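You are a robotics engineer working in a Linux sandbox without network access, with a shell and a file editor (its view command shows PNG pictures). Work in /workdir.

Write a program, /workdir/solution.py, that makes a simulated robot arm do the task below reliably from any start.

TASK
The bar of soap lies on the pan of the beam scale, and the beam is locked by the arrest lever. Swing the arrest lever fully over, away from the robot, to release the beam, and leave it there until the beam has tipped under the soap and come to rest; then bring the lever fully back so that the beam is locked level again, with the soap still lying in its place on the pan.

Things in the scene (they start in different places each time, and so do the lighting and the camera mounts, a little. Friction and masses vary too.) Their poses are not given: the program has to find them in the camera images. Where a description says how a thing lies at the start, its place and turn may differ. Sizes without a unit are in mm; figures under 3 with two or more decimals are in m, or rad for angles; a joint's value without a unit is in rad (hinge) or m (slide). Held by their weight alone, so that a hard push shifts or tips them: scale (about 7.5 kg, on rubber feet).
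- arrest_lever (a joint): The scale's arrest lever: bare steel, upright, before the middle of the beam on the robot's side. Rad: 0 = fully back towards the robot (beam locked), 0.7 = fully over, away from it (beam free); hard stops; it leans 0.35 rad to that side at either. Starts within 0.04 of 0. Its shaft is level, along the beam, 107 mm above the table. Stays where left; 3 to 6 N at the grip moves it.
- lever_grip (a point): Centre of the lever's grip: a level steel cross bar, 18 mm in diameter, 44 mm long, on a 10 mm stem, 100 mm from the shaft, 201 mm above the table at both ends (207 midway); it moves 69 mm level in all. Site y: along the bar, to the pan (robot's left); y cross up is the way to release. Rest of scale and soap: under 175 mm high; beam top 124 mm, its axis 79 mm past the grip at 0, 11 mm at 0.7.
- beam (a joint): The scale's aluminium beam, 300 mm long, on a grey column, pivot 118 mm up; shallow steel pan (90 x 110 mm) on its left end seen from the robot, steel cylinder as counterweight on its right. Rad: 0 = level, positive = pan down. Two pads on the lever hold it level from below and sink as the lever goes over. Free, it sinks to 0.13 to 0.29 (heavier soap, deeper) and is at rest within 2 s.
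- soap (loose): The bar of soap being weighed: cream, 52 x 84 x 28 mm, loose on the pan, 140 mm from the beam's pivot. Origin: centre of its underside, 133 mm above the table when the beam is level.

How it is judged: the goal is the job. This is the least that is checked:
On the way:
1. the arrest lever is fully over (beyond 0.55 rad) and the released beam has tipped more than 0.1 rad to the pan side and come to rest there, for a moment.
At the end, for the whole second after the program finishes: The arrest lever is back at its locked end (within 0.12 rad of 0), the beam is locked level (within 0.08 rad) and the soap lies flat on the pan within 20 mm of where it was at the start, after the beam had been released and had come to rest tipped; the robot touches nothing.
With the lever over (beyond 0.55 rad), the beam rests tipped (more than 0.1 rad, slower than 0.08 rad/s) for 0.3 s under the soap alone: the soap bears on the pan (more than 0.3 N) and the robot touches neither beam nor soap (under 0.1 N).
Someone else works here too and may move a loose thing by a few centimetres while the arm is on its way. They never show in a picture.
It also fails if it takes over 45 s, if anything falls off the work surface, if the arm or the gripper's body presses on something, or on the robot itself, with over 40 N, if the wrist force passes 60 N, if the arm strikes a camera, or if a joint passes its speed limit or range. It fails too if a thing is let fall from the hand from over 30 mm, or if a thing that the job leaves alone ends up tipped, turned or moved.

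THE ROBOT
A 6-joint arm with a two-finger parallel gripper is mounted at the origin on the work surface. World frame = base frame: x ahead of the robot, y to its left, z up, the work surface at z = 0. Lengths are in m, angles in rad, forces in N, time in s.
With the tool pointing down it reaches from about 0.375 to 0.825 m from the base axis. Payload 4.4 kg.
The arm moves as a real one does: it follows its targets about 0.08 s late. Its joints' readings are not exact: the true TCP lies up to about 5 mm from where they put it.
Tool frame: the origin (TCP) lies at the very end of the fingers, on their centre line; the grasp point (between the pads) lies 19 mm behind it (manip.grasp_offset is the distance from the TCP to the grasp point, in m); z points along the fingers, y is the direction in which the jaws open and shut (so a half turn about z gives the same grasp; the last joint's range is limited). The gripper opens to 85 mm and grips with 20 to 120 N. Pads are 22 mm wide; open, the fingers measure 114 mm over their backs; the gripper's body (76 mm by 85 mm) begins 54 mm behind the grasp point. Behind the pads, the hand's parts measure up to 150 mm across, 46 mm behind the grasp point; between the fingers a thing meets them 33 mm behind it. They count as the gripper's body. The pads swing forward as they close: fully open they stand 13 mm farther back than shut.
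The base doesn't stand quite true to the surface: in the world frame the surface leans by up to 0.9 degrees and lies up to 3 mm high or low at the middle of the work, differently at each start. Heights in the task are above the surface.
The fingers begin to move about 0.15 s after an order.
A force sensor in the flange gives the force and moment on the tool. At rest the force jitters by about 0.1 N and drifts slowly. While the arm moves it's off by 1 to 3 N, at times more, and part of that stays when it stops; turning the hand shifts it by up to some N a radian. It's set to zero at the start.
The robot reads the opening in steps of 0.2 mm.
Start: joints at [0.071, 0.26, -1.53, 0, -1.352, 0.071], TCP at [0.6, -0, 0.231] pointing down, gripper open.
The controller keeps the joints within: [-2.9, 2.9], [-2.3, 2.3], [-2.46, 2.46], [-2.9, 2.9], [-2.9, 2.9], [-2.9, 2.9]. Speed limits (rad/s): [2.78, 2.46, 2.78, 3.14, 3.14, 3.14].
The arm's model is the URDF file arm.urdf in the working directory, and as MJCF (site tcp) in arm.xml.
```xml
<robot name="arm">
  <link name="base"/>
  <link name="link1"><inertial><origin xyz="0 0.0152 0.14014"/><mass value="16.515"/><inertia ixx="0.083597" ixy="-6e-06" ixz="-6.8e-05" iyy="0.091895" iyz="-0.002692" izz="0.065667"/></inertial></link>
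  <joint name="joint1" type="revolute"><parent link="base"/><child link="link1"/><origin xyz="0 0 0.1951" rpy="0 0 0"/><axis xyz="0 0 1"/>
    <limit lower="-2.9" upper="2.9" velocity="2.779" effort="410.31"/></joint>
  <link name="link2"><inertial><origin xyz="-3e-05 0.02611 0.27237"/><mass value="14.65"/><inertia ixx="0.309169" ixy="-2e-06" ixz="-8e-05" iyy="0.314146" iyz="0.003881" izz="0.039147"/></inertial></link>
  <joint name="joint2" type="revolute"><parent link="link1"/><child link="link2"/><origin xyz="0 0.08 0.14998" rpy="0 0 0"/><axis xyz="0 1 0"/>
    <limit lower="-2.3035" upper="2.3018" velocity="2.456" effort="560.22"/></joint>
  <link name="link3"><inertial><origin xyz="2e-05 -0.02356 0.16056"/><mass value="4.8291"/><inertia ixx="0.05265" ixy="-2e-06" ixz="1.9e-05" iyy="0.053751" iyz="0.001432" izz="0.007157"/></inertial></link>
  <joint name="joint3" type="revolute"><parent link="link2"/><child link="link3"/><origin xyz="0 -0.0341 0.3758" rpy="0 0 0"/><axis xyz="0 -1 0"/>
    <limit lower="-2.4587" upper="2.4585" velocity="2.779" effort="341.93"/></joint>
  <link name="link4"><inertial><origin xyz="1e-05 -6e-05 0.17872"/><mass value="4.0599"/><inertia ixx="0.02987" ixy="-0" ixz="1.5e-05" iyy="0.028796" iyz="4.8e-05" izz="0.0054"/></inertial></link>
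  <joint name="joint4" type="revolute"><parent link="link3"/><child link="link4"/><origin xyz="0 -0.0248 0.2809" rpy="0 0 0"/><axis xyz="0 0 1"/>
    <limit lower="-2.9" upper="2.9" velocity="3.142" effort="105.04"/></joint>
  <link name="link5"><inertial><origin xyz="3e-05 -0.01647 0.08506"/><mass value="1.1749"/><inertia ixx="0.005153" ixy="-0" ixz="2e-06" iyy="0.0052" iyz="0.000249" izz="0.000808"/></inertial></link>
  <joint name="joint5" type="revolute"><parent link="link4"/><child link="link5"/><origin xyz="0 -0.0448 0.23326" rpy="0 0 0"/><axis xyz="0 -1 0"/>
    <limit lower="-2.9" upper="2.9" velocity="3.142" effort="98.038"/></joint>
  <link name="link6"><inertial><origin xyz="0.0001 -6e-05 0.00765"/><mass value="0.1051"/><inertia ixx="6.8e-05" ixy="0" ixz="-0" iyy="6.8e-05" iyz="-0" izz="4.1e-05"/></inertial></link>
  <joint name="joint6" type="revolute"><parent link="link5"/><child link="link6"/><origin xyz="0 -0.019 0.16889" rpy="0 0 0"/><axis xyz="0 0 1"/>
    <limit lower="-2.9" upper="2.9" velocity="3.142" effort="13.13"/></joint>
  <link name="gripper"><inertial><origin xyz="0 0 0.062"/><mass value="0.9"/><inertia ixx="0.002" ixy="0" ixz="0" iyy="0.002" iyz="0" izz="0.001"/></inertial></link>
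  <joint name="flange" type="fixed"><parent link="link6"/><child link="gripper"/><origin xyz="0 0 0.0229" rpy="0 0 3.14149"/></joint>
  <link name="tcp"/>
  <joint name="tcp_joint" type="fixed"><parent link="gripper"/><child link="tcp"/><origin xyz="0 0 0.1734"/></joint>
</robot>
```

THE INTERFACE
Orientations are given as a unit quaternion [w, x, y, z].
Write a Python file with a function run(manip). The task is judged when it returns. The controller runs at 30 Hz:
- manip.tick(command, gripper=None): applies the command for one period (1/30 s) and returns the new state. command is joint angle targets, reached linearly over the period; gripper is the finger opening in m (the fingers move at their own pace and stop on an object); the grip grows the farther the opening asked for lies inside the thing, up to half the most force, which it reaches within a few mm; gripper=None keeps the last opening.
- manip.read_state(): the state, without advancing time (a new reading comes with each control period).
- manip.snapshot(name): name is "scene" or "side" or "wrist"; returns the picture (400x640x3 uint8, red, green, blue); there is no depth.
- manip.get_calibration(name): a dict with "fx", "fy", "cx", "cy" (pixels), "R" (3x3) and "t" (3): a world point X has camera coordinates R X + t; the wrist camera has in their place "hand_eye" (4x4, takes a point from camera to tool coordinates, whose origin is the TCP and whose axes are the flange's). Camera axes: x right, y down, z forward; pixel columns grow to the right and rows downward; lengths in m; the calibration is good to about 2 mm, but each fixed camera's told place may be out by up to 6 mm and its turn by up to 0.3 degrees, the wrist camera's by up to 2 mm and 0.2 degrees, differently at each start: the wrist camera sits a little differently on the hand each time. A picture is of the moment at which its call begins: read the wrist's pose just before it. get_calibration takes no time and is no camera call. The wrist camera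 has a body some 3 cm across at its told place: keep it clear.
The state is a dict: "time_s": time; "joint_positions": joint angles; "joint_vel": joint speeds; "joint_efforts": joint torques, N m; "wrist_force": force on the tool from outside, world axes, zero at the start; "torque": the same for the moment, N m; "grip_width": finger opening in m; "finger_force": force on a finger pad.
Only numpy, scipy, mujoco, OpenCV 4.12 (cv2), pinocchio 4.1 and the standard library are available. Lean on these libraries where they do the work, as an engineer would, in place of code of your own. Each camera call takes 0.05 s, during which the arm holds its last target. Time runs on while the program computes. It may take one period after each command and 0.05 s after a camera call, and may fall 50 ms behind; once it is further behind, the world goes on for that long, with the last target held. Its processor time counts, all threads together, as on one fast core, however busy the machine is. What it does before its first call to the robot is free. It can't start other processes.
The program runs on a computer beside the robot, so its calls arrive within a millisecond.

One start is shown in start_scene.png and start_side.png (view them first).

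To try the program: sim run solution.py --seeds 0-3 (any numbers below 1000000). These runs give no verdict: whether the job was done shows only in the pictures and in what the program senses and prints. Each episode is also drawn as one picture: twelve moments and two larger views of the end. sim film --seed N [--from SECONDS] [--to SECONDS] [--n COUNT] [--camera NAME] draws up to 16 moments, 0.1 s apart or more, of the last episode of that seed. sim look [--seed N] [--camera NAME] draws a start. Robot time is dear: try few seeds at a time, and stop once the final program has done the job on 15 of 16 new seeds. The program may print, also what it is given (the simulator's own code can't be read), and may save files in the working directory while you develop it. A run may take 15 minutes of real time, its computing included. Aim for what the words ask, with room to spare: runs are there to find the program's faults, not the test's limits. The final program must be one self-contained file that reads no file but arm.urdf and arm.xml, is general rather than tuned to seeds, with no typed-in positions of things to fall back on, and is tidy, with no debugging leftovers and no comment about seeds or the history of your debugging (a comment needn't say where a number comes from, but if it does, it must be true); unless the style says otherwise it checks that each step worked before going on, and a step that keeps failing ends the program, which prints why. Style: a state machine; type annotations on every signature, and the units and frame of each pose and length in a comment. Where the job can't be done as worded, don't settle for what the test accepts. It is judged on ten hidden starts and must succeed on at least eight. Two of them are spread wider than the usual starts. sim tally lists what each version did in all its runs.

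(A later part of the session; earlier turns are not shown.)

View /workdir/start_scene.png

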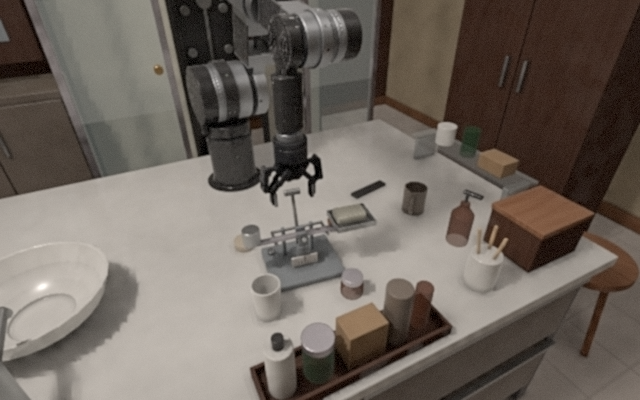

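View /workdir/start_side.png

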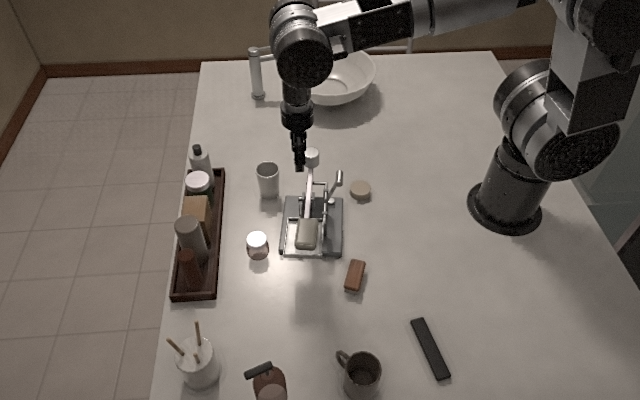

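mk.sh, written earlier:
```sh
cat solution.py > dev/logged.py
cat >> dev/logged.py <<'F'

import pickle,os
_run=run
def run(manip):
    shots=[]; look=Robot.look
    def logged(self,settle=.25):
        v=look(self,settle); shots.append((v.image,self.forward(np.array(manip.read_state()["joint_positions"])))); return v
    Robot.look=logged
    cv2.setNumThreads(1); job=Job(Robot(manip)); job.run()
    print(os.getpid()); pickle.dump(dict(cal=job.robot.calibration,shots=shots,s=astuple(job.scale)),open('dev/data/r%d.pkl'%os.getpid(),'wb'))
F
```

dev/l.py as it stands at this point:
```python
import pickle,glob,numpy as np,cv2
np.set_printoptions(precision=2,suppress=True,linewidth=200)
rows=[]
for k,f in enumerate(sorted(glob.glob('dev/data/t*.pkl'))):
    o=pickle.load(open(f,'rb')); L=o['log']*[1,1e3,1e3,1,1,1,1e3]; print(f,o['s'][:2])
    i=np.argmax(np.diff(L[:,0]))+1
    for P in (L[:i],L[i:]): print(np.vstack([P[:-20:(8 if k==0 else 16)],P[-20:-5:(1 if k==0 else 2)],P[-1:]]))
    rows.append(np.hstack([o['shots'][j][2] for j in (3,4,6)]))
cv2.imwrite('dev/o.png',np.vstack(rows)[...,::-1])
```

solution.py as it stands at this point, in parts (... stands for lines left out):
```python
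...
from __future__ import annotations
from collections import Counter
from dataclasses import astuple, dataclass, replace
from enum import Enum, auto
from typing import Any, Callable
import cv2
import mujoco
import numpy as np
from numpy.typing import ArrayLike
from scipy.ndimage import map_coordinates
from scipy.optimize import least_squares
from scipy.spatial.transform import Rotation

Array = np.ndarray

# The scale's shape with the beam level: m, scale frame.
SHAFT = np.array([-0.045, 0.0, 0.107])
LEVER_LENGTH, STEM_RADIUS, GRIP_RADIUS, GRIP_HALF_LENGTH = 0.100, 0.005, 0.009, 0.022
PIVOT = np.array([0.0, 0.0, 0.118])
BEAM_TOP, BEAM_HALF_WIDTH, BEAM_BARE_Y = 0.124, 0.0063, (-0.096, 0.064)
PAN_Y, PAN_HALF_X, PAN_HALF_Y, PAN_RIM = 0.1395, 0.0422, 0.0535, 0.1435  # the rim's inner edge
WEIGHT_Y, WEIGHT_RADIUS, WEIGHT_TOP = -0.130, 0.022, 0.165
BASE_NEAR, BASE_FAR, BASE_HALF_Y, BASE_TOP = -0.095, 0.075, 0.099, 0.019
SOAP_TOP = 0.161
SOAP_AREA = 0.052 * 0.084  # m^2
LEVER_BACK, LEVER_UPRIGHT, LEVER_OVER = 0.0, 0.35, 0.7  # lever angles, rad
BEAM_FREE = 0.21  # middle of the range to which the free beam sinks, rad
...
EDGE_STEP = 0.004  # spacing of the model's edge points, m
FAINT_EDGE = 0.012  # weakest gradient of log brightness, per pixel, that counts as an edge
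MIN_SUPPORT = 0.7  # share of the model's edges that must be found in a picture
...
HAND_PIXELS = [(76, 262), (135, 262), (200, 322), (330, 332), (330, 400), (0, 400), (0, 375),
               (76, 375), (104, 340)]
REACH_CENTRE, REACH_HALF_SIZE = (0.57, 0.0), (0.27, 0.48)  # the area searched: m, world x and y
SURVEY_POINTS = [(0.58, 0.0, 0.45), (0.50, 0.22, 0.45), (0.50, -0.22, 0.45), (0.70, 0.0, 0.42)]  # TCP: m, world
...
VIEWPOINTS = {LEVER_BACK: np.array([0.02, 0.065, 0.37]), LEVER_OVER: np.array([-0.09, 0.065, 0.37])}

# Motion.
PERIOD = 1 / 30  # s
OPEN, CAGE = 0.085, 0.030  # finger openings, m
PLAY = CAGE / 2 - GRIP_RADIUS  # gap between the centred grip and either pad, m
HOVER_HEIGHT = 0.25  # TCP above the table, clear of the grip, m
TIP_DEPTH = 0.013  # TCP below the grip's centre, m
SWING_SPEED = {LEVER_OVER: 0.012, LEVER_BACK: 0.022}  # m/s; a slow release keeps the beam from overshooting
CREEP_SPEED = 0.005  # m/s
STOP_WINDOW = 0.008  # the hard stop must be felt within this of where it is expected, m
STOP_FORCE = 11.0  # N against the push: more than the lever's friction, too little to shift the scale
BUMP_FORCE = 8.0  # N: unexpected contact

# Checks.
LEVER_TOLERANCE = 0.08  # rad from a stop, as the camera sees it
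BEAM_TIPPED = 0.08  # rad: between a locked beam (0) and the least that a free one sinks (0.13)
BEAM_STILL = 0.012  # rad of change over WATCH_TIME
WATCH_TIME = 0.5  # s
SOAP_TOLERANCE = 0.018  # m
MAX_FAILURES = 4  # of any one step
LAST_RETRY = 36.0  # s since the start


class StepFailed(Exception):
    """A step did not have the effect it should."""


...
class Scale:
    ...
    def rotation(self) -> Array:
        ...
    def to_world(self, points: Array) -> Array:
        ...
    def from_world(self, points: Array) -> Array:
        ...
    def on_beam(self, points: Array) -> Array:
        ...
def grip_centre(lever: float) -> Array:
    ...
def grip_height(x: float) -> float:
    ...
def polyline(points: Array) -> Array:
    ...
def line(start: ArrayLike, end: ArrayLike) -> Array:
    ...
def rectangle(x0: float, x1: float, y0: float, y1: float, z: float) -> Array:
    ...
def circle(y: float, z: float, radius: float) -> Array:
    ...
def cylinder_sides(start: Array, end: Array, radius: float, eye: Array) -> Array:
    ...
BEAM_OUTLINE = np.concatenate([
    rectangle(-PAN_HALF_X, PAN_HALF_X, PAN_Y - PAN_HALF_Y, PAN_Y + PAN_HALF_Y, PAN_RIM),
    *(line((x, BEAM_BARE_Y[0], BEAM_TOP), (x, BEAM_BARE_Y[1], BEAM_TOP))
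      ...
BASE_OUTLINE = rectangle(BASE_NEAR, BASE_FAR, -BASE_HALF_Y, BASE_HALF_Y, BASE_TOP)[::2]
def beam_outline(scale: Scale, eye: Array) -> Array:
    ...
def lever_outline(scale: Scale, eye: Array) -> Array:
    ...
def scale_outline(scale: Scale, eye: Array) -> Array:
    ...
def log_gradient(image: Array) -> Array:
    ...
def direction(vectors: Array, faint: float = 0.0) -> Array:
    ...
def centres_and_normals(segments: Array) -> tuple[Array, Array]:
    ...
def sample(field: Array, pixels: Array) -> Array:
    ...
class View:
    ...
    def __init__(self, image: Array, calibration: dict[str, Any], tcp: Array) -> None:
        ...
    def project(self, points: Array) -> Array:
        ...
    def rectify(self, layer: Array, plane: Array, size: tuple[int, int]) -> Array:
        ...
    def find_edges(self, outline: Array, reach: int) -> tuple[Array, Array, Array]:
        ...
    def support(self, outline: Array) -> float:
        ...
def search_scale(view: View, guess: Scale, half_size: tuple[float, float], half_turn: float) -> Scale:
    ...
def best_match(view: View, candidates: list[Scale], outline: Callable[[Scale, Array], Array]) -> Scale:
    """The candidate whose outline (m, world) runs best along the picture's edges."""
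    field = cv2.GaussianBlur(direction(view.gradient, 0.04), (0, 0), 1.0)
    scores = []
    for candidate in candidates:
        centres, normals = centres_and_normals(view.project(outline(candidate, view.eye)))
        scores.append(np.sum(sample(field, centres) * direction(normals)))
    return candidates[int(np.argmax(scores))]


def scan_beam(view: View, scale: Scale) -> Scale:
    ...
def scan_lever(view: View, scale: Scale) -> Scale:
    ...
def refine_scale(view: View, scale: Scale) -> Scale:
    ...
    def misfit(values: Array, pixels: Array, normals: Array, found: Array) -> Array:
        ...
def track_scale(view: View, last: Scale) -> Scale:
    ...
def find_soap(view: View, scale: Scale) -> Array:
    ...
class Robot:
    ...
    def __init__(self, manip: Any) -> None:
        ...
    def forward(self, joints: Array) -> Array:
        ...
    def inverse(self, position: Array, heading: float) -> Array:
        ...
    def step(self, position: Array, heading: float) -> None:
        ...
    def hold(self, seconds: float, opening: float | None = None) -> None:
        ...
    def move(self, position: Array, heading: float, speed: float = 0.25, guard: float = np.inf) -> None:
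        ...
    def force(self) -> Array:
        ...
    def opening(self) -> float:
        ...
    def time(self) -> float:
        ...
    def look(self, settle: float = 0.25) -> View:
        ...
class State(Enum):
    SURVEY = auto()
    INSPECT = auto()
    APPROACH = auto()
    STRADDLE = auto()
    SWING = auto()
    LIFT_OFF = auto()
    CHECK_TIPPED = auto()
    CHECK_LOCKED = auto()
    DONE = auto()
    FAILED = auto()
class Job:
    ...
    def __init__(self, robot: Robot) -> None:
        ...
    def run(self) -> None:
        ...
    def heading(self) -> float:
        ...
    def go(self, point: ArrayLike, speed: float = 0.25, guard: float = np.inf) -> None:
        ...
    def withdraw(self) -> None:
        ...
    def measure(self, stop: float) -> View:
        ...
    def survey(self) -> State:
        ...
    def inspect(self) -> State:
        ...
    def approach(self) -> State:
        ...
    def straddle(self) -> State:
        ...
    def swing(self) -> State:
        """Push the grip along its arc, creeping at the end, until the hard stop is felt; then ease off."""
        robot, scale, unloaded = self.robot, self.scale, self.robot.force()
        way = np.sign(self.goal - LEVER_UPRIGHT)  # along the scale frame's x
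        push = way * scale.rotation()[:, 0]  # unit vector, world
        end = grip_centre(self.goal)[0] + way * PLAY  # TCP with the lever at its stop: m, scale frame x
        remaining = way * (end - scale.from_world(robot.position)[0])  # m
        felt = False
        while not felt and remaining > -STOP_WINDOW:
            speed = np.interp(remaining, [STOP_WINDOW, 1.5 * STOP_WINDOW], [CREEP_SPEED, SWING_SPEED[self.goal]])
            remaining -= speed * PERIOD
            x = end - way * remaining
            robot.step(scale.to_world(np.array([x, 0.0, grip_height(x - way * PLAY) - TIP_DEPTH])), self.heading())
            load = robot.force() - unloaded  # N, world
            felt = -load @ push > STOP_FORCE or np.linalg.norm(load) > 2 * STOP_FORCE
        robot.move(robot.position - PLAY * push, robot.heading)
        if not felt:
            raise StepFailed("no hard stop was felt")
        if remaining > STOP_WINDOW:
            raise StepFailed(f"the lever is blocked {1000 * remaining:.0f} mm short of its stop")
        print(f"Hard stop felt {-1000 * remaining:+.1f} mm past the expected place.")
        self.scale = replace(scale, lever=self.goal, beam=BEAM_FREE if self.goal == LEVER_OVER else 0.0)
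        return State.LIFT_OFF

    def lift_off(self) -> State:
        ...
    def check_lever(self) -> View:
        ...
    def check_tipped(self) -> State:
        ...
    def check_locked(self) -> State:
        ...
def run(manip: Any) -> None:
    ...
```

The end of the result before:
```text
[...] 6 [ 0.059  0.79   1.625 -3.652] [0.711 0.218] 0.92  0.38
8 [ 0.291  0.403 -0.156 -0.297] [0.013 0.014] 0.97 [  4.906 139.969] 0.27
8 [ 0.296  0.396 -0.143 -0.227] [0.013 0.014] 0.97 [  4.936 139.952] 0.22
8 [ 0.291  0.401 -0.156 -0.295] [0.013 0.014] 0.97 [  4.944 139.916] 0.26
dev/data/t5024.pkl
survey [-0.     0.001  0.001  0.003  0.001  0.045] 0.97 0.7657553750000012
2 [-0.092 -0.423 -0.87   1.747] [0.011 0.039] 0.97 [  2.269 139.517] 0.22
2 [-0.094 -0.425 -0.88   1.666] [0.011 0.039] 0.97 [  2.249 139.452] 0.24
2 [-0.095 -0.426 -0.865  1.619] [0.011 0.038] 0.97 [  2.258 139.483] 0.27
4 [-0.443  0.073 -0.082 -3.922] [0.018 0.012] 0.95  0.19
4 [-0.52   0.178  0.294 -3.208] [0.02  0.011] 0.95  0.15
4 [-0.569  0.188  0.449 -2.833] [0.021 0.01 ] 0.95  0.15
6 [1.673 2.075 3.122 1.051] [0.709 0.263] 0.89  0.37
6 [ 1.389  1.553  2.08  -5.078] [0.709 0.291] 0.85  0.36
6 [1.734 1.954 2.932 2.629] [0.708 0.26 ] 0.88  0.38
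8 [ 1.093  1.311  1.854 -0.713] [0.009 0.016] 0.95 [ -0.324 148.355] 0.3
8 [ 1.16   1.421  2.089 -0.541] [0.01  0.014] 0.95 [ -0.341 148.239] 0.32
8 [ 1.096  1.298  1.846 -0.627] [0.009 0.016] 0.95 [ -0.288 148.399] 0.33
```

```bash
cd /workdir; sh dev/mk.sh; sim run dev/logged.py --seeds 4,7,8,9
```

```text
seed 4: ran (28.86 s, 1.38 s of it while the program computed)
  peaks (forces smoothed over 0.04 s; joint_speed as a share of its limit): {'wrist_N': 13.27, 'joint_speed': 0.53}
  printed:
    Scale at (0.560, -0.067, 0.003) m, yaw -0.69 rad; lever 0.013 rad, beam 0.033 rad.
    Hard stop felt +1.7 mm past the expected place.
    Lever over at 0.708 rad; beam at rest at 0.286 rad.
    Hard stop felt +1.7 mm past the expected place.
    Lever back at 0.012 rad; beam at 0.019 rad; soap 9.6 mm from where it lay.
    DONE after 27.6 s.
    8208
seed 7: ran (37.82 s, 2.25 s of it while the program computed)
  peaks (forces smoothed over 0.04 s; joint_speed as a share of its limit): {'wrist_N': 17.84, 'joint_speed': 0.54}
  printed:
    Scale at (0.589, 0.127, 0.004) m, yaw 0.08 rad; lever 0.002 rad, beam 0.009 rad.
    Hard stop felt -0.1 mm past the expected place.
    16.7 s: CHECK_TIPPED failed: the lever stands at 0.29 rad, not 0.7 rad.
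    Scale at (0.589, 0.127, 0.004) m, yaw 0.08 rad; lever 0.697 rad, beam 0.174 rad.
    Hard stop felt +0.7 mm past the expected place.
    Lever over at 0.702 rad; beam at rest at 0.165 rad.
    Hard stop felt +3.3 mm past the expected place.
    Lever back at -0.006 rad; beam at 0.004 rad; soap 0.5 mm from where it lay.
    DONE after 36.5 s.
    8209
seed 8: ran (30.08 s, 1.45 s of it while the program computed)
  peaks (forces smoothed over 0.04 s; joint_speed as a share of its limit): {'wrist_N': 15.1, 'joint_speed': 0.53}
  printed:
    Scale at (0.607, 0.106, -0.001) m, yaw 0.09 rad; lever 0.003 rad, beam 0.036 rad.
    Hard stop felt +1.9 mm past the expected place.
    Lever over at 0.692 rad; beam at rest at 0.322 rad.
    Hard stop felt +1.8 mm past the expected place.
    Lever back at 0.007 rad; beam at 0.017 rad; soap 9.1 mm from where it lay.
    DONE after 28.8 s.
    8211
seed 9: ran (29.92 s, 1.48 s of it while the program computed)
  peaks (forces smoothed over 0.04 s; joint_speed as a share of its limit): {'wrist_N': 13.32, 'joint_speed': 0.54}
  printed:
    Scale at (0.496, 0.051, 0.002) m, yaw 0.62 rad; lever 0.022 rad, beam -0.016 rad.
    Hard stop felt +2.2 mm past the expected place.
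    Lever over at 0.692 rad; beam at rest at 0.169 rad.
    Hard stop felt +2.2 mm past the expected place.
    Lever back at 0.008 rad; beam at -0.019 rad; soap 0.1 mm from where it lay.
    DONE after 28.6 s.
    8213
seed 4 drawn, picture: /workdir/pics/film_11_4.png
seed 7 drawn, picture: /workdir/pics/film_11_7.png
seed 8 drawn, picture: /workdir/pics/film_11_8.png
seed 9 drawn, picture: /workdir/pics/film_11_9.png
4 run
```

```bash
cd /workdir; sim film --seed 8 --from 8 --to 14 --n 16 --camera wrist; cat > dev/e4.py <<'E'
import sys,pickle,glob,time; sys.path.insert(0,'.')
from solution import *
ims=[]
for f in sorted(glob.glob('dev/data/r*.pkl')):
    o=pickle.load(open(f,'rb')); v=View(o['shots'][3][0],o['cal'],o['shots'][3][1]); s=track_scale(v,replace(Scale(*o['s']),lever=.7,beam=.21))
    field = cv2.GaussianBlur(direction(v.gradient, 0.04), (0, 0), 1.0); sc=[]
    for a in np.linspace(0,.7,36):
        c,n=centres_and_normals(v.project(lever_outline(replace(s,lever=a),v.eye))); sc.append(np.sum(sample(field,c)*direction(n)))
    print(np.int32(sc))
    im=cv2.resize(cv2.convertScaleAbs(v.image[...,::-1],alpha=1.4),None,fx=4,fy=4,interpolation=cv2.INTER_CUBIC)
    for a,col in((.7,(0,255,0)),(.29,(0,0,255))):
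        for p in v.project(lever_outline(replace(s,lever=a),v.eye).mean(1)): cv2.circle(im,tuple(np.int32(p*4+1.5)),1,col,-1)
    ims.append(im[550:1200,1250:1750])
cv2.imwrite('dev/o.png',np.hstack(ims))
E
python3 dev/e4.py; ls -t pics | head -1
```

View /workdir/dev/o.png

```text
picture: /workdir/pics/part_0_8.png
[ 0  1  4  6  7  9  7  9  7  7  8 12 13 12 13 13 14  9  7  4  3  3  5  4
  3  5  4  7  7  3  6 10 12 14 14 19]
[-3 -2  0  1  1  6  7  5  1  1  1  3  6  9 14 13  9  5  3  1  0  0  3  4
  1  3  2  0  2  3  4  5  7 12 12 13]
[-1  2  7  8  8 11 10 14 12  9  7  9 13 13 14 13 14 10  6  6  5  5  7  8
  6  5  6  9 10  8 11 13 15 19 18 20]
[-1  0  2  2  1  3  5  2  4  3  2  0 -1  0  3  5  4  7  5  5  5  5  5  7
  9  6  6  5  4  8 10  9 13 20 28 28]
part_0_8.png
```

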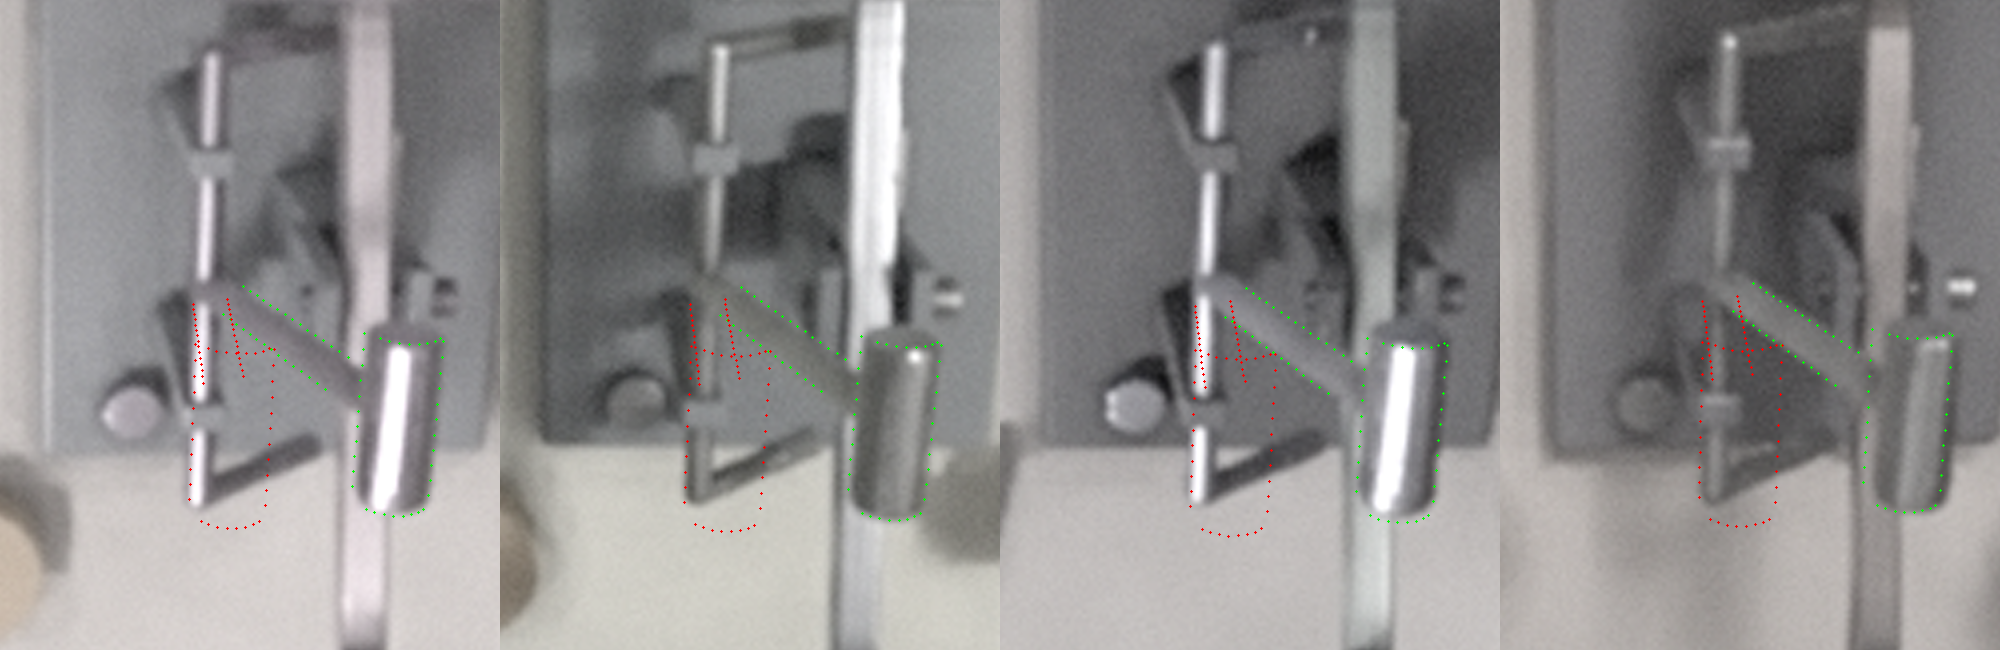

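```bash
cd /workdir; cat > dev/e5.py <<'E'
import sys,pickle,glob,time; sys.path.insert(0,'.')
from solution import *
np.set_printoptions(precision=2,suppress=True,linewidth=220)
D=[]
for f in sorted(glob.glob('dev/data/r*.pkl')):
    o=pickle.load(open(f,'rb'))
    for j,l in((1,0),(3,.7),(-1,0)):
        v=View(o['shots'][j][0],o['cal'],o['shots'][j][1]); D.append((v,track_scale(v,replace(Scale(*o['s']),lever=l,beam=.3*l)),l))
for f in sorted(glob.glob('dev/data/t*.pkl')):
    o=pickle.load(open(f,'rb'))
    for j,l in((2,0),(6,.7),(8,0)):
        v=View(o['shots'][j][2],o['cal'],o['shots'][j][1]); D.append((v,track_scale(v,replace(Scale(*o['s']),lever=l,beam=.3*l)),l))
A=np.linspace(0,.7,71)
for faint in(.04,.02,.01):
  for w in(0,1):
    for blank in(0,1):
      out=[]
      for v,s,l in D:
        g=direction(v.gradient,faint)
        if blank:
            e=np.int32(np.rint(v.project(s.to_world(SHAFT+np.array([[0,-.07,0],[0,.07,0]]))))); cv2.line(g,e[0],e[1],(0,0),11)
        field=cv2.GaussianBlur(g,(0,0),1.0); sc=[]
        for a in A:
            S=v.project(lever_outline(replace(s,lever=a),v.eye)); c,n=centres_and_normals(S); W=np.linalg.norm(S[:,1]-S[:,0],axis=1,keepdims=True) if w else 1
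            sc.append(np.sum(sample(field,c)*direction(n)*W))
        sc=np.array(sc); out.append(sc[abs(A-l)>.1].max()/sc[abs(A-l)<.07].max())
      print(faint,w,blank,max(out).round(2),np.array(out))
E
python3 dev/e5.py
```

View /workdir/pics/part_0_8.png

```text
0.04 0 0 1.07 [0.43 0.76 0.44 0.81 1.07 0.82 0.58 0.72 0.55 0.54 0.34 0.46 0.34 0.63 0.61 0.48 0.62 0.44 0.42 0.87 0.53]
0.04 0 1 0.66 [0.38 0.43 0.41 0.43 0.31 0.44 0.4  0.51 0.49 0.49 0.3  0.44 0.35 0.41 0.6  0.36 0.35 0.3  0.35 0.66 0.45]
0.04 1 0 0.8 [0.39 0.52 0.39 0.51 0.68 0.51 0.45 0.51 0.5  0.56 0.36 0.5  0.36 0.6  0.59 0.38 0.51 0.42 0.36 0.8  0.48]
0.04 1 1 0.72 [0.37 0.44 0.37 0.5  0.38 0.49 0.43 0.51 0.48 0.54 0.34 0.49 0.36 0.52 0.58 0.36 0.35 0.33 0.32 0.72 0.45]
0.02 0 0 0.84 [0.41 0.59 0.43 0.84 0.79 0.75 0.52 0.55 0.54 0.64 0.4  0.55 0.38 0.59 0.59 0.42 0.55 0.43 0.42 0.78 0.47]
0.02 0 1 0.67 [0.39 0.42 0.41 0.38 0.38 0.42 0.4  0.49 0.5  0.59 0.36 0.53 0.4  0.54 0.59 0.39 0.48 0.37 0.35 0.67 0.38]
0.02 1 0 0.74 [0.38 0.41 0.38 0.55 0.51 0.52 0.44 0.44 0.5  0.65 0.4  0.58 0.39 0.59 0.58 0.41 0.5  0.42 0.35 0.74 0.42]
0.02 1 1 0.68 [0.36 0.39 0.37 0.49 0.41 0.47 0.42 0.44 0.48 0.62 0.38 0.57 0.37 0.58 0.58 0.39 0.48 0.33 0.3  0.68 0.36]
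0.01 0 0 0.89 [0.47 0.53 0.44 0.89 0.65 0.68 0.51 0.53 0.55 0.72 0.45 0.62 0.42 0.65 0.6  0.47 0.62 0.43 0.45 0.8  0.46]
0.01 0 1 0.69 [0.44 0.42 0.42 0.38 0.42 0.43 0.4  0.48 0.52 0.66 0.41 0.61 0.44 0.66 0.58 0.43 0.56 0.4  0.35 0.69 0.32]
0.01 1 0 0.74 [0.42 0.37 0.4  0.6  0.43 0.51 0.43 0.42 0.5  0.71 0.43 0.64 0.41 0.65 0.57 0.43 0.57 0.41 0.36 0.74 0.41]
0.01 1 1 0.69 [0.4  0.37 0.39 0.5  0.44 0.5  0.42 0.42 0.48 0.69 0.41 0.63 0.4  0.65 0.57 0.41 0.55 0.36 0.32 0.68 0.33]
```

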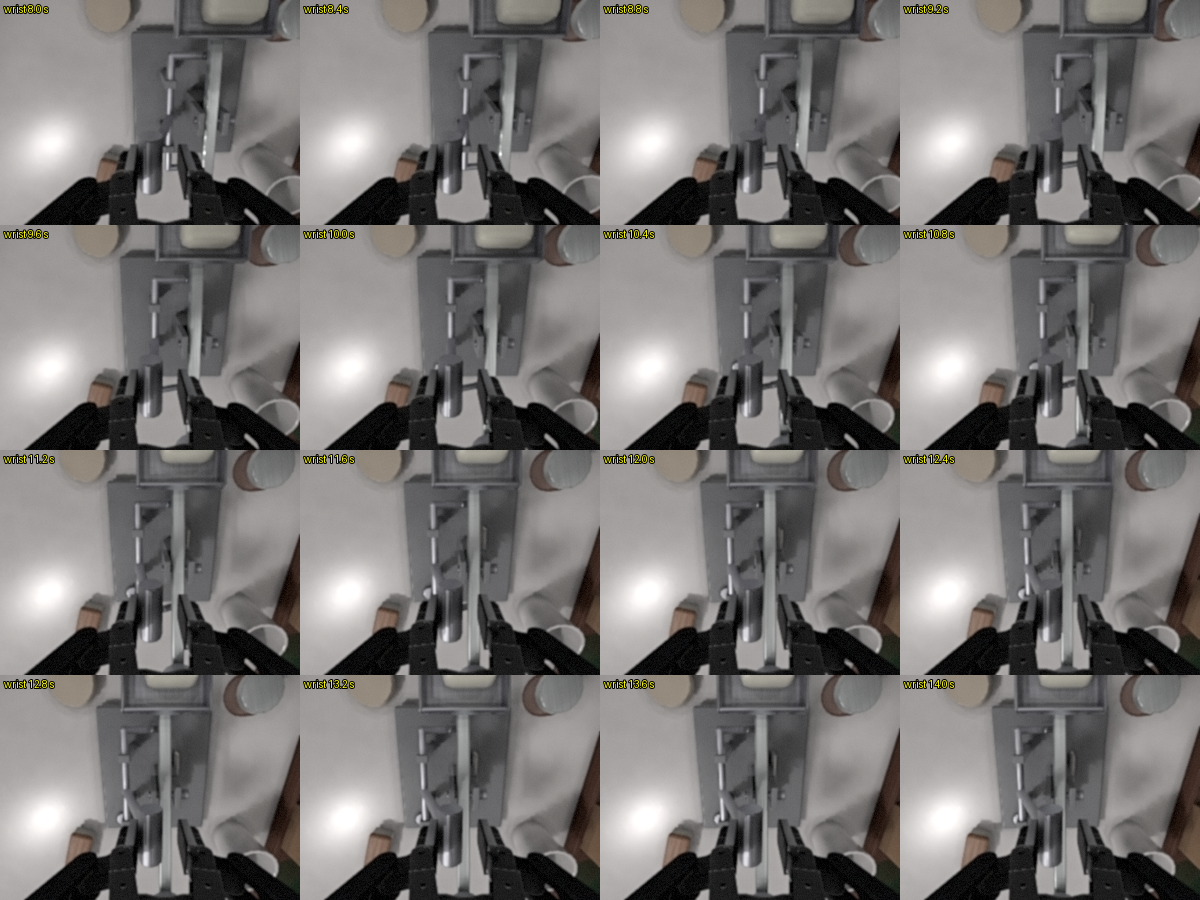

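```bash
cd /workdir; python3 - <<'E'
s=open('solution.py').read()
def rep(a,b):
    global s
    assert s.count(a)==1,a
    s=s.replace(a,b)
rep("a slow release keeps the beam from overshooting","the beam is let down gently")
rep('''    field = cv2.GaussianBlur(direction(view.gradient, 0.04), (0, 0), 1.0)
''','''    field = direction(view.gradient, 0.02)
    # The shaft's edges are blanked out: they run parallel to the grip and could pass for it.
    half = np.array([0.0, SHAFT_HALF_LENGTH, 0.0])
    ends = np.rint(view.project(candidates[0].to_world(np.array([SHAFT - half, SHAFT + half])))).astype(int)
    cv2.line(field, ends[0], ends[1], (0.0, 0.0), 11)
    field = cv2.GaussianBlur(field, (0, 0), 1.0)
''')
rep("SHAFT = np.array([-0.045, 0.0, 0.107])","SHAFT, SHAFT_HALF_LENGTH = np.array([-0.045, 0.0, 0.107]), 0.070")
rep("LAST_RETRY = 36.0","LAST_RETRY = 34.0")
open('solution.py','w').write(s)
E
cat solution.py > dev/fault.py; cat >> dev/fault.py <<'E'

def run(manip):
    cv2.setNumThreads(1); job=Job(Robot(manip)); n=[0]
    def insp():
        r=job.inspect(); n[0]+=1
        if n[0]==1: job.scale=replace(job.scale,x=job.scale.x+.025,y=job.scale.y-.025,yaw=job.scale.yaw+.1)
        return r
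    job.steps[State.INSPECT]=(insp,State.SURVEY); job.surveys=1
    job.run()
E
sim run dev/fault.py --seeds 7,10
```

```text
seed 7: ran (32.27 s, 1.25 s of it while the program computed)
  peaks (forces smoothed over 0.04 s; joint_speed as a share of its limit): {'wrist_N': 18.64, 'joint_speed': 0.54}
  printed:
    Scale at (0.589, 0.127, 0.004) m, yaw 0.08 rad; lever 0.007 rad, beam 0.007 rad.
    5.4 s: APPROACH failed: the scale has moved by 42 mm.
    Scale at (0.589, 0.127, 0.004) m, yaw 0.08 rad; lever 0.002 rad, beam 0.011 rad.
    Hard stop felt -0.1 mm past the expected place.
    Lever over at 0.704 rad; beam at rest at 0.163 rad.
    Hard stop felt +3.3 mm past the expected place.
    Lever back at -0.010 rad; beam at 0.008 rad; soap 0.4 mm from where it lay.
    DONE after 31.0 s.
seed 10: ran (32.25 s, 1.4 s of it while the program computed)
  peaks (forces smoothed over 0.04 s; joint_speed as a share of its limit): {'wrist_N': 13.95, 'joint_speed': 0.55}
  printed:
    Scale at (0.597, -0.099, -0.002) m, yaw -0.25 rad; lever 0.037 rad, beam 0.047 rad.
    5.7 s: APPROACH failed: the scale has moved by 41 mm.
    Scale at (0.597, -0.099, -0.003) m, yaw -0.25 rad; lever 0.030 rad, beam 0.050 rad.
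    Hard stop felt +3.0 mm past the expected place.
    Lever over at 0.670 rad; beam at rest at 0.252 rad.
    Hard stop felt +0.6 mm past the expected place.
    Lever back at 0.005 rad; beam at 0.028 rad; soap 12.0 mm from where it lay.
    DONE after 30.9 s.
seed 7 drawn, picture: /workdir/pics/film_13_7.png
seed 10 drawn, picture: /workdir/pics/film_13_10.png
2 run
```

```bash
cd /workdir; sim run solution.py --seeds 100-107 | grep -v drawn
```

```text
seed 100: ran (29.21 s, 1.14 s of it while the program computed)
  peaks (forces smoothed over 0.04 s; joint_speed as a share of its limit): {'wrist_N': 15.06, 'joint_speed': 0.53}
  printed:
    Scale at (0.506, 0.145, -0.006) m, yaw -0.06 rad; lever -0.006 rad, beam 0.030 rad.
    Hard stop felt +1.0 mm past the expected place.
    Lever over at 0.721 rad; beam at rest at 0.267 rad.
    Hard stop felt +1.8 mm past the expected place.
    Lever back at -0.001 rad; beam at 0.013 rad; soap 4.9 mm from where it lay.
    DONE after 27.9 s.
seed 101: ran (29.15 s, 1.03 s of it while the program computed)
  peaks (forces smoothed over 0.04 s; joint_speed as a share of its limit): {'wrist_N': 17.03, 'joint_speed': 0.54}
  printed:
    Scale at (0.584, -0.172, -0.001) m, yaw -0.29 rad; lever 0.002 rad, beam 0.040 rad.
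    Hard stop felt -0.7 mm past the expected place.
    Lever over at 0.668 rad; beam at rest at 0.191 rad.
    Hard stop felt +5.3 mm past the expected place.
    Lever back at -0.000 rad; beam at 0.008 rad; soap 4.9 mm from where it lay.
    DONE after 27.9 s.
seed 102: ran (28.3 s, 1.05 s of it while the program computed)
  peaks (forces smoothed over 0.04 s; joint_speed as a share of its limit): {'wrist_N': 15.58, 'joint_speed': 0.53}
  printed:
    Scale at (0.545, 0.130, -0.004) m, yaw -0.11 rad; lever 0.022 rad, beam 0.037 rad.
    Hard stop felt +0.2 mm past the expected place.
    Lever over at 0.668 rad; beam at rest at 0.243 rad.
    Hard stop felt +2.2 mm past the expected place.
    Lever back at 0.010 rad; beam at 0.005 rad; soap 7.6 mm from where it lay.
    DONE after 27.0 s.
seed 103: ran (28.79 s, 0.84 s of it while the program computed)
  peaks (forces smoothed over 0.04 s; joint_speed as a share of its limit): {'wrist_N': 18.47, 'joint_speed': 0.53}
  printed:
    Scale at (0.570, -0.118, -0.002) m, yaw -0.05 rad; lever 0.032 rad, beam 0.033 rad.
    Hard stop felt -0.1 mm past the expected place.
    Lever over at 0.692 rad; beam at rest at 0.237 rad.
    Hard stop felt +3.7 mm past the expected place.
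    Lever back at -0.014 rad; beam at 0.006 rad; soap 0.8 mm from where it lay.
    DONE after 27.5 s.
seed 104: ran (28.98 s, 1.25 s of it while the program computed)
  peaks (forces smoothed over 0.04 s; joint_speed as a share of its limit): {'wrist_N': 13.03, 'joint_speed': 0.47}
  printed:
    Scale at (0.488, 0.108, 0.000) m, yaw -0.46 rad; lever 0.031 rad, beam -0.014 rad.
    Hard stop felt +2.5 mm past the expected place.
    Lever over at 0.666 rad; beam at rest at 0.201 rad.
    Hard stop felt +1.2 mm past the expected place.
    Lever back at 0.003 rad; beam at -0.032 rad; soap 0.6 mm from where it lay.
    DONE after 27.7 s.
seed 105: ran (28.94 s, 1.12 s of it while the program computed)
  peaks (forces smoothed over 0.04 s; joint_speed as a share of its limit): {'wrist_N': 14.94, 'joint_speed': 0.53}
  printed:
    Scale at (0.496, 0.099, 0.002) m, yaw 0.09 rad; lever 0.009 rad, beam 0.018 rad.
    Hard stop felt -1.0 mm past the expected place.
    Lever over at 0.708 rad; beam at rest at 0.222 rad.
    Hard stop felt +4.2 mm past the expected place.
    Lever back at -0.005 rad; beam at 0.005 rad; soap 12.9 mm from where it lay.
    DONE after 27.6 s.
seed 106: ran (28.8 s, 0.95 s of it while the program computed)
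  peaks (forces smoothed over 0.04 s; joint_speed as a share of its limit): {'wrist_N': 18.44, 'joint_speed': 0.54}
  printed:
    Scale at (0.583, 0.125, 0.002) m, yaw 0.04 rad; lever 0.015 rad, beam -0.015 rad.
    Hard stop felt -0.4 mm past the expected place.
    Lever over at 0.706 rad; beam at rest at 0.251 rad.
    Hard stop felt +4.0 mm past the expected place.
    Lever back at -0.010 rad; beam at -0.034 rad; soap 10.5 mm from where it lay.
    DONE after 27.5 s.
seed 107: ran (29.01 s, 1.19 s of it while the program computed)
  peaks (forces smoothed over 0.04 s; joint_speed as a share of its limit): {'wrist_N': 16.44, 'joint_speed': 0.54}
  printed:
    Scale at (0.569, -0.015, -0.002) m, yaw 0.04 rad; lever 0.010 rad, beam 0.032 rad.
    Hard stop felt +0.6 mm past the expected place.
    Lever over at 0.673 rad; beam at rest at 0.288 rad.
    Hard stop felt +2.3 mm past the expected place.
    Lever back at -0.002 rad; beam at 0.026 rad; soap 13.5 mm from where it lay.
    DONE after 27.7 s.
8 run
```

```bash
cd /workdir; rm dev/data/r*.pkl; sh dev/mk.sh; sim run dev/logged.py --seeds 100,101,105 | grep -v drawn; cat > dev/e6.py <<'E'
import sys,pickle,glob,time; sys.path.insert(0,'.')
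from solution import *; import solution
rows=[]
for f in sorted(glob.glob('dev/data/r*.pkl')):
    o=pickle.load(open(f,'rb')); s0=Scale(*o['s']); r=[]; n=len(o['shots']); print(f)
    for j in (0,1,2,3,n-3,n-2,n-1):
        im,T=o['shots'][j]; v=View(im,o['cal'],T); s=track_scale(v,replace(s0,beam=.21,lever=.7) if 2<j<n-1 else s0); c=.0005
        W=lambda q:s.to_world(s.on_beam(np.array(q))); O=W([-.06,.21,.156])
        I=v.rectify(im,np.c_[W([-.06+c,.21,.156])-O,W([-.06,.21-c,.156])-O,O],(240,280))[...,::-1].copy()
        for y in(56,224): cv2.line(I,(0,y),(240,y),(0,255,0))
        r.append(I)
        if j in(1,n-1): print(find_soap(v,s)*1e3)
    rows.append(np.hstack(r))
cv2.imwrite('dev/o.png',cv2.convertScaleAbs(np.vstack(rows),alpha=1.3))
E
python3 dev/e6.py
```

View /workdir/dev/o.png

```text
seed 100: ran (29.3 s, 1.72 s of it while the program computed)
  peaks (forces smoothed over 0.04 s; joint_speed as a share of its limit): {'wrist_N': 15.05, 'joint_speed': 0.53}
  printed:
    Scale at (0.506, 0.145, -0.006) m, yaw -0.06 rad; lever -0.008 rad, beam 0.029 rad.
    Hard stop felt +1.2 mm past the expected place.
    Lever over at 0.720 rad; beam at rest at 0.265 rad.
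    Hard stop felt +1.8 mm past the expected place.
    Lever back at -0.001 rad; beam at 0.016 rad; soap 5.2 mm from where it lay.
    DONE after 28.0 s.
    22979
seed 101: ran (29.56 s, 1.38 s of it while the program computed)
  peaks (forces smoothed over 0.04 s; joint_speed as a share of its limit): {'wrist_N': 17.08, 'joint_speed': 0.54}
  printed:
    Scale at (0.584, -0.172, -0.001) m, yaw -0.29 rad; lever 0.001 rad, beam 0.041 rad.
    Hard stop felt -0.8 mm past the expected place.
    Lever over at 0.679 rad; beam at rest at 0.188 rad.
    Hard stop felt +5.4 mm past the expected place.
    Lever back at -0.002 rad; beam at 0.012 rad; soap 5.3 mm from where it lay.
    DONE after 28.3 s.
    22980
seed 105: ran (29.7 s, 1.85 s of it while the program computed)
  peaks (forces smoothed over 0.04 s; joint_speed as a share of its limit): {'wrist_N': 16.01, 'joint_speed': 0.53}
  printed:
    Scale at (0.496, 0.099, 0.003) m, yaw 0.09 rad; lever 0.011 rad, beam 0.015 rad.
    Hard stop felt -0.9 mm past the expected place.
    Lever over at 0.709 rad; beam at rest at 0.224 rad.
    Hard stop felt +4.3 mm past the expected place.
    Lever back at -0.003 rad; beam at 0.005 rad; soap 13.1 mm from where it lay.
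    DONE after 28.4 s.
    22982
3 run
dev/data/r22979.pkl
[  5.5876452  141.59899683]
[  5.40594834 149.74367336]
dev/data/r22980.pkl
[ -3.85774611 143.41976775]
[ -3.64990589 148.26956171]
dev/data/r22982.pkl
[ -0.8161494  138.76801683]
[ -0.61131725 151.62360853]
```

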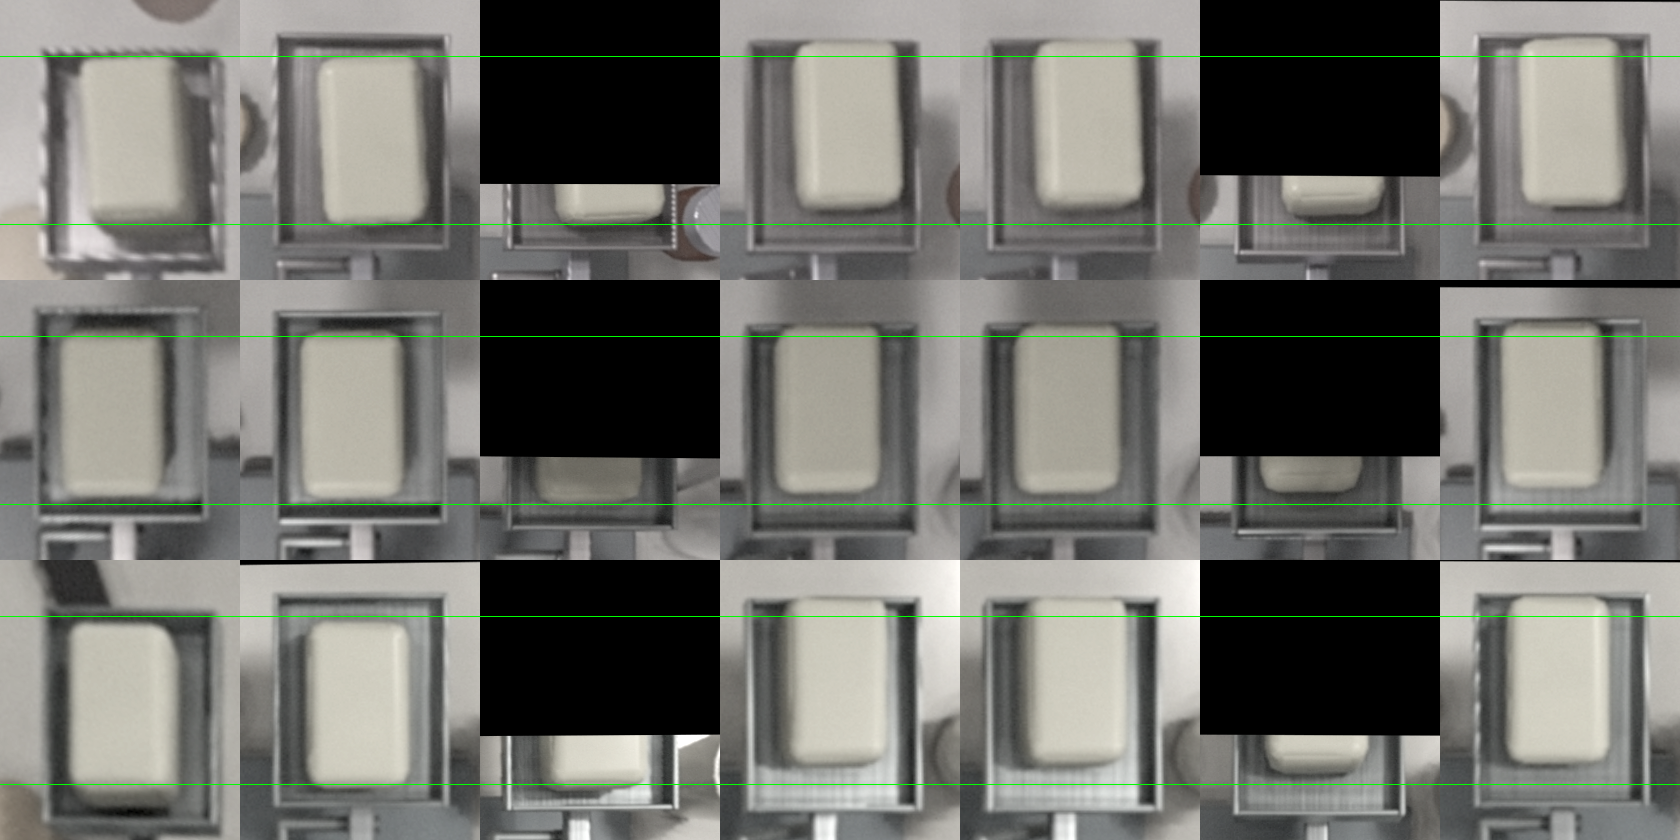

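```bash
cd /workdir; sed 's/LEVER_OVER: 0.012/LEVER_OVER: 0.003/; s/^CREEP_SPEED = 0.005/CREEP_SPEED = 0.004/; s/LEVER_BACK: 0.022}/LEVER_BACK: 0.035}/' solution.py > dev/slow.py; sim run dev/slow.py --seeds 101,105 | grep -v drawn
```

```text
seed 101: ran (45.36 s, 1.18 s of it while the program computed)
  peaks (forces smoothed over 0.04 s; joint_speed as a share of its limit): {'wrist_N': 17.4, 'joint_speed': 0.54}
  printed:
    Scale at (0.584, -0.172, -0.001) m, yaw -0.29 rad; lever 0.002 rad, beam 0.040 rad.
    Hard stop felt -1.3 mm past the expected place.
    Lever over at 0.676 rad; beam at rest at 0.191 rad.
    Hard stop felt +5.2 mm past the expected place.
    Lever back at -0.014 rad; beam at 0.027 rad; soap 7.0 mm from where it lay.
    DONE after 44.1 s.
seed 105: ran (45.09 s, 1.24 s of it while the program computed)
  peaks (forces smoothed over 0.04 s; joint_speed as a share of its limit): {'wrist_N': 15.89, 'joint_speed': 0.53}
  printed:
    Scale at (0.496, 0.099, 0.002) m, yaw 0.09 rad; lever 0.009 rad, beam 0.018 rad.
    Hard stop felt -0.8 mm past the expected place.
    Lever over at 0.709 rad; beam at rest at 0.225 rad.
    Hard stop felt +4.3 mm past the expected place.
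    Lever back at -0.004 rad; beam at 0.006 rad; soap 12.8 mm from where it lay.
    DONE after 43.8 s.
2 run
```

```bash
cd /workdir; python3 - <<'E'
s=open('solution.py').read()
def rep(a,b):
    global s
    assert s.count(a)==1,a
    s=s.replace(a,b)
rep("STOP_WINDOW = 0.008  # the hard stop must be felt within this of where it is expected, m\n","STOP_EARLY, STOP_LATE = 0.008, 0.013  # how far before and past its expected place the stop may be felt, m\n")
rep("remaining > -STOP_WINDOW","remaining > -STOP_LATE")
rep("[STOP_WINDOW, 1.5 * STOP_WINDOW]","[STOP_EARLY, 1.5 * STOP_EARLY]")
rep("remaining > STOP_WINDOW","remaining > STOP_EARLY")
rep("SOAP_TOLERANCE = 0.018  # m","SOAP_TOLERANCE = 0.018  # m; slippery soap slides as far as the rim of the tipped pan")
open('solution.py','w').write(s)
E
sim run solution.py --seeds 200-207 | grep -v drawn
```

```text
seed 200: ran (30.21 s, 1.26 s of it while the program computed)
  peaks (forces smoothed over 0.04 s; joint_speed as a share of its limit): {'wrist_N': 17.71, 'joint_speed': 0.54}
  printed:
    Scale at (0.590, 0.063, 0.002) m, yaw -0.02 rad; lever 0.011 rad, beam 0.022 rad.
    Hard stop felt -0.2 mm past the expected place.
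    Lever over at 0.694 rad; beam at rest at 0.278 rad.
    Hard stop felt +3.4 mm past the expected place.
    Lever back at -0.016 rad; beam at 0.022 rad; soap 9.2 mm from where it lay.
    DONE after 28.9 s.
seed 201: ran (29.6 s, 1.43 s of it while the program computed)
  peaks (forces smoothed over 0.04 s; joint_speed as a share of its limit): {'wrist_N': 19.05, 'joint_speed': 0.54}
  printed:
    Scale at (0.542, 0.039, -0.006) m, yaw -0.09 rad; lever -0.004 rad, beam 0.029 rad.
    Hard stop felt -0.2 mm past the expected place.
    Lever over at 0.619 rad; beam at rest at 0.235 rad.
    Hard stop felt +4.1 mm past the expected place.
    Lever back at -0.010 rad; beam at 0.032 rad; soap 0.5 mm from where it lay.
    DONE after 28.3 s.
seed 202: ran (28.41 s, 0.96 s of it while the program computed)
  peaks (forces smoothed over 0.04 s; joint_speed as a share of its limit): {'wrist_N': 15.35, 'joint_speed': 0.52}
  printed:
    Scale at (0.519, 0.102, -0.002) m, yaw -0.17 rad; lever 0.007 rad, beam -0.014 rad.
    Hard stop felt +1.1 mm past the expected place.
    Lever over at 0.654 rad; beam at rest at 0.236 rad.
    Hard stop felt +2.0 mm past the expected place.
    Lever back at -0.006 rad; beam at 0.015 rad; soap 0.9 mm from where it lay.
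    DONE after 27.1 s.
seed 203: ran (28.24 s, 1.26 s of it while the program computed)
  peaks (forces smoothed over 0.04 s; joint_speed as a share of its limit): {'wrist_N': 18.06, 'joint_speed': 0.53}
  printed:
    Scale at (0.587, -0.009, 0.003) m, yaw -0.52 rad; lever 0.041 rad, beam 0.044 rad.
    Hard stop felt -0.2 mm past the expected place.
    Lever over at 0.654 rad; beam at rest at 0.325 rad.
    Hard stop felt +2.3 mm past the expected place.
    Lever back at 0.032 rad; beam at 0.015 rad; soap 6.6 mm from where it lay.
    DONE after 26.9 s.
seed 204: ran (29.12 s, 1.03 s of it while the program computed)
  peaks (forces smoothed over 0.04 s; joint_speed as a share of its limit): {'wrist_N': 15.08, 'joint_speed': 0.53}
  printed:
    Scale at (0.603, 0.053, 0.000) m, yaw 0.04 rad; lever -0.002 rad, beam 0.022 rad.
    Hard stop felt +0.7 mm past the expected place.
    Lever over at 0.708 rad; beam at rest at 0.150 rad.
    Hard stop felt +3.0 mm past the expected place.
    Lever back at -0.012 rad; beam at 0.023 rad; soap 0.1 mm from where it lay.
    DONE after 27.8 s.
seed 205: ran (28.62 s, 1.04 s of it while the program computed)
  peaks (forces smoothed over 0.04 s; joint_speed as a share of its limit): {'wrist_N': 16.34, 'joint_speed': 0.54}
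  printed:
    Scale at (0.559, -0.192, -0.003) m, yaw -0.36 rad; lever 0.048 rad, beam 0.054 rad.
    Hard stop felt +0.7 mm past the expected place.
    Lever over at 0.703 rad; beam at rest at 0.266 rad.
    Hard stop felt +2.8 mm past the expected place.
    Lever back at -0.015 rad; beam at 0.000 rad; soap 14.5 mm from where it lay.
    DONE after 27.3 s.
seed 206: ran (28.82 s, 1.04 s of it while the program computed)
  peaks (forces smoothed over 0.04 s; joint_speed as a share of its limit): {'wrist_N': 15.83, 'joint_speed': 0.53}
  printed:
    Scale at (0.632, -0.012, -0.002) m, yaw -0.06 rad; lever 0.017 rad, beam 0.038 rad.
    Hard stop felt -0.3 mm past the expected place.
    Lever over at 0.656 rad; beam at rest at 0.182 rad.
    Hard stop felt +3.8 mm past the expected place.
    Lever back at -0.017 rad; beam at 0.022 rad; soap 0.2 mm from where it lay.
    DONE after 27.5 s.
seed 207: ran (28.51 s, 1.09 s of it while the program computed)
  peaks (forces smoothed over 0.04 s; joint_speed as a share of its limit): {'wrist_N': 16.63, 'joint_speed': 0.54}
  printed:
    Scale at (0.504, -0.041, 0.001) m, yaw 0.33 rad; lever 0.066 rad, beam 0.051 rad.
    Hard stop felt +0.8 mm past the expected place.
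    Lever over at 0.679 rad; beam at rest at 0.191 rad.
    Hard stop felt +1.1 mm past the expected place.
    Lever back at 0.031 rad; beam at 0.032 rad; soap 0.3 mm from where it lay.
    DONE after 27.2 s.
8 run
```

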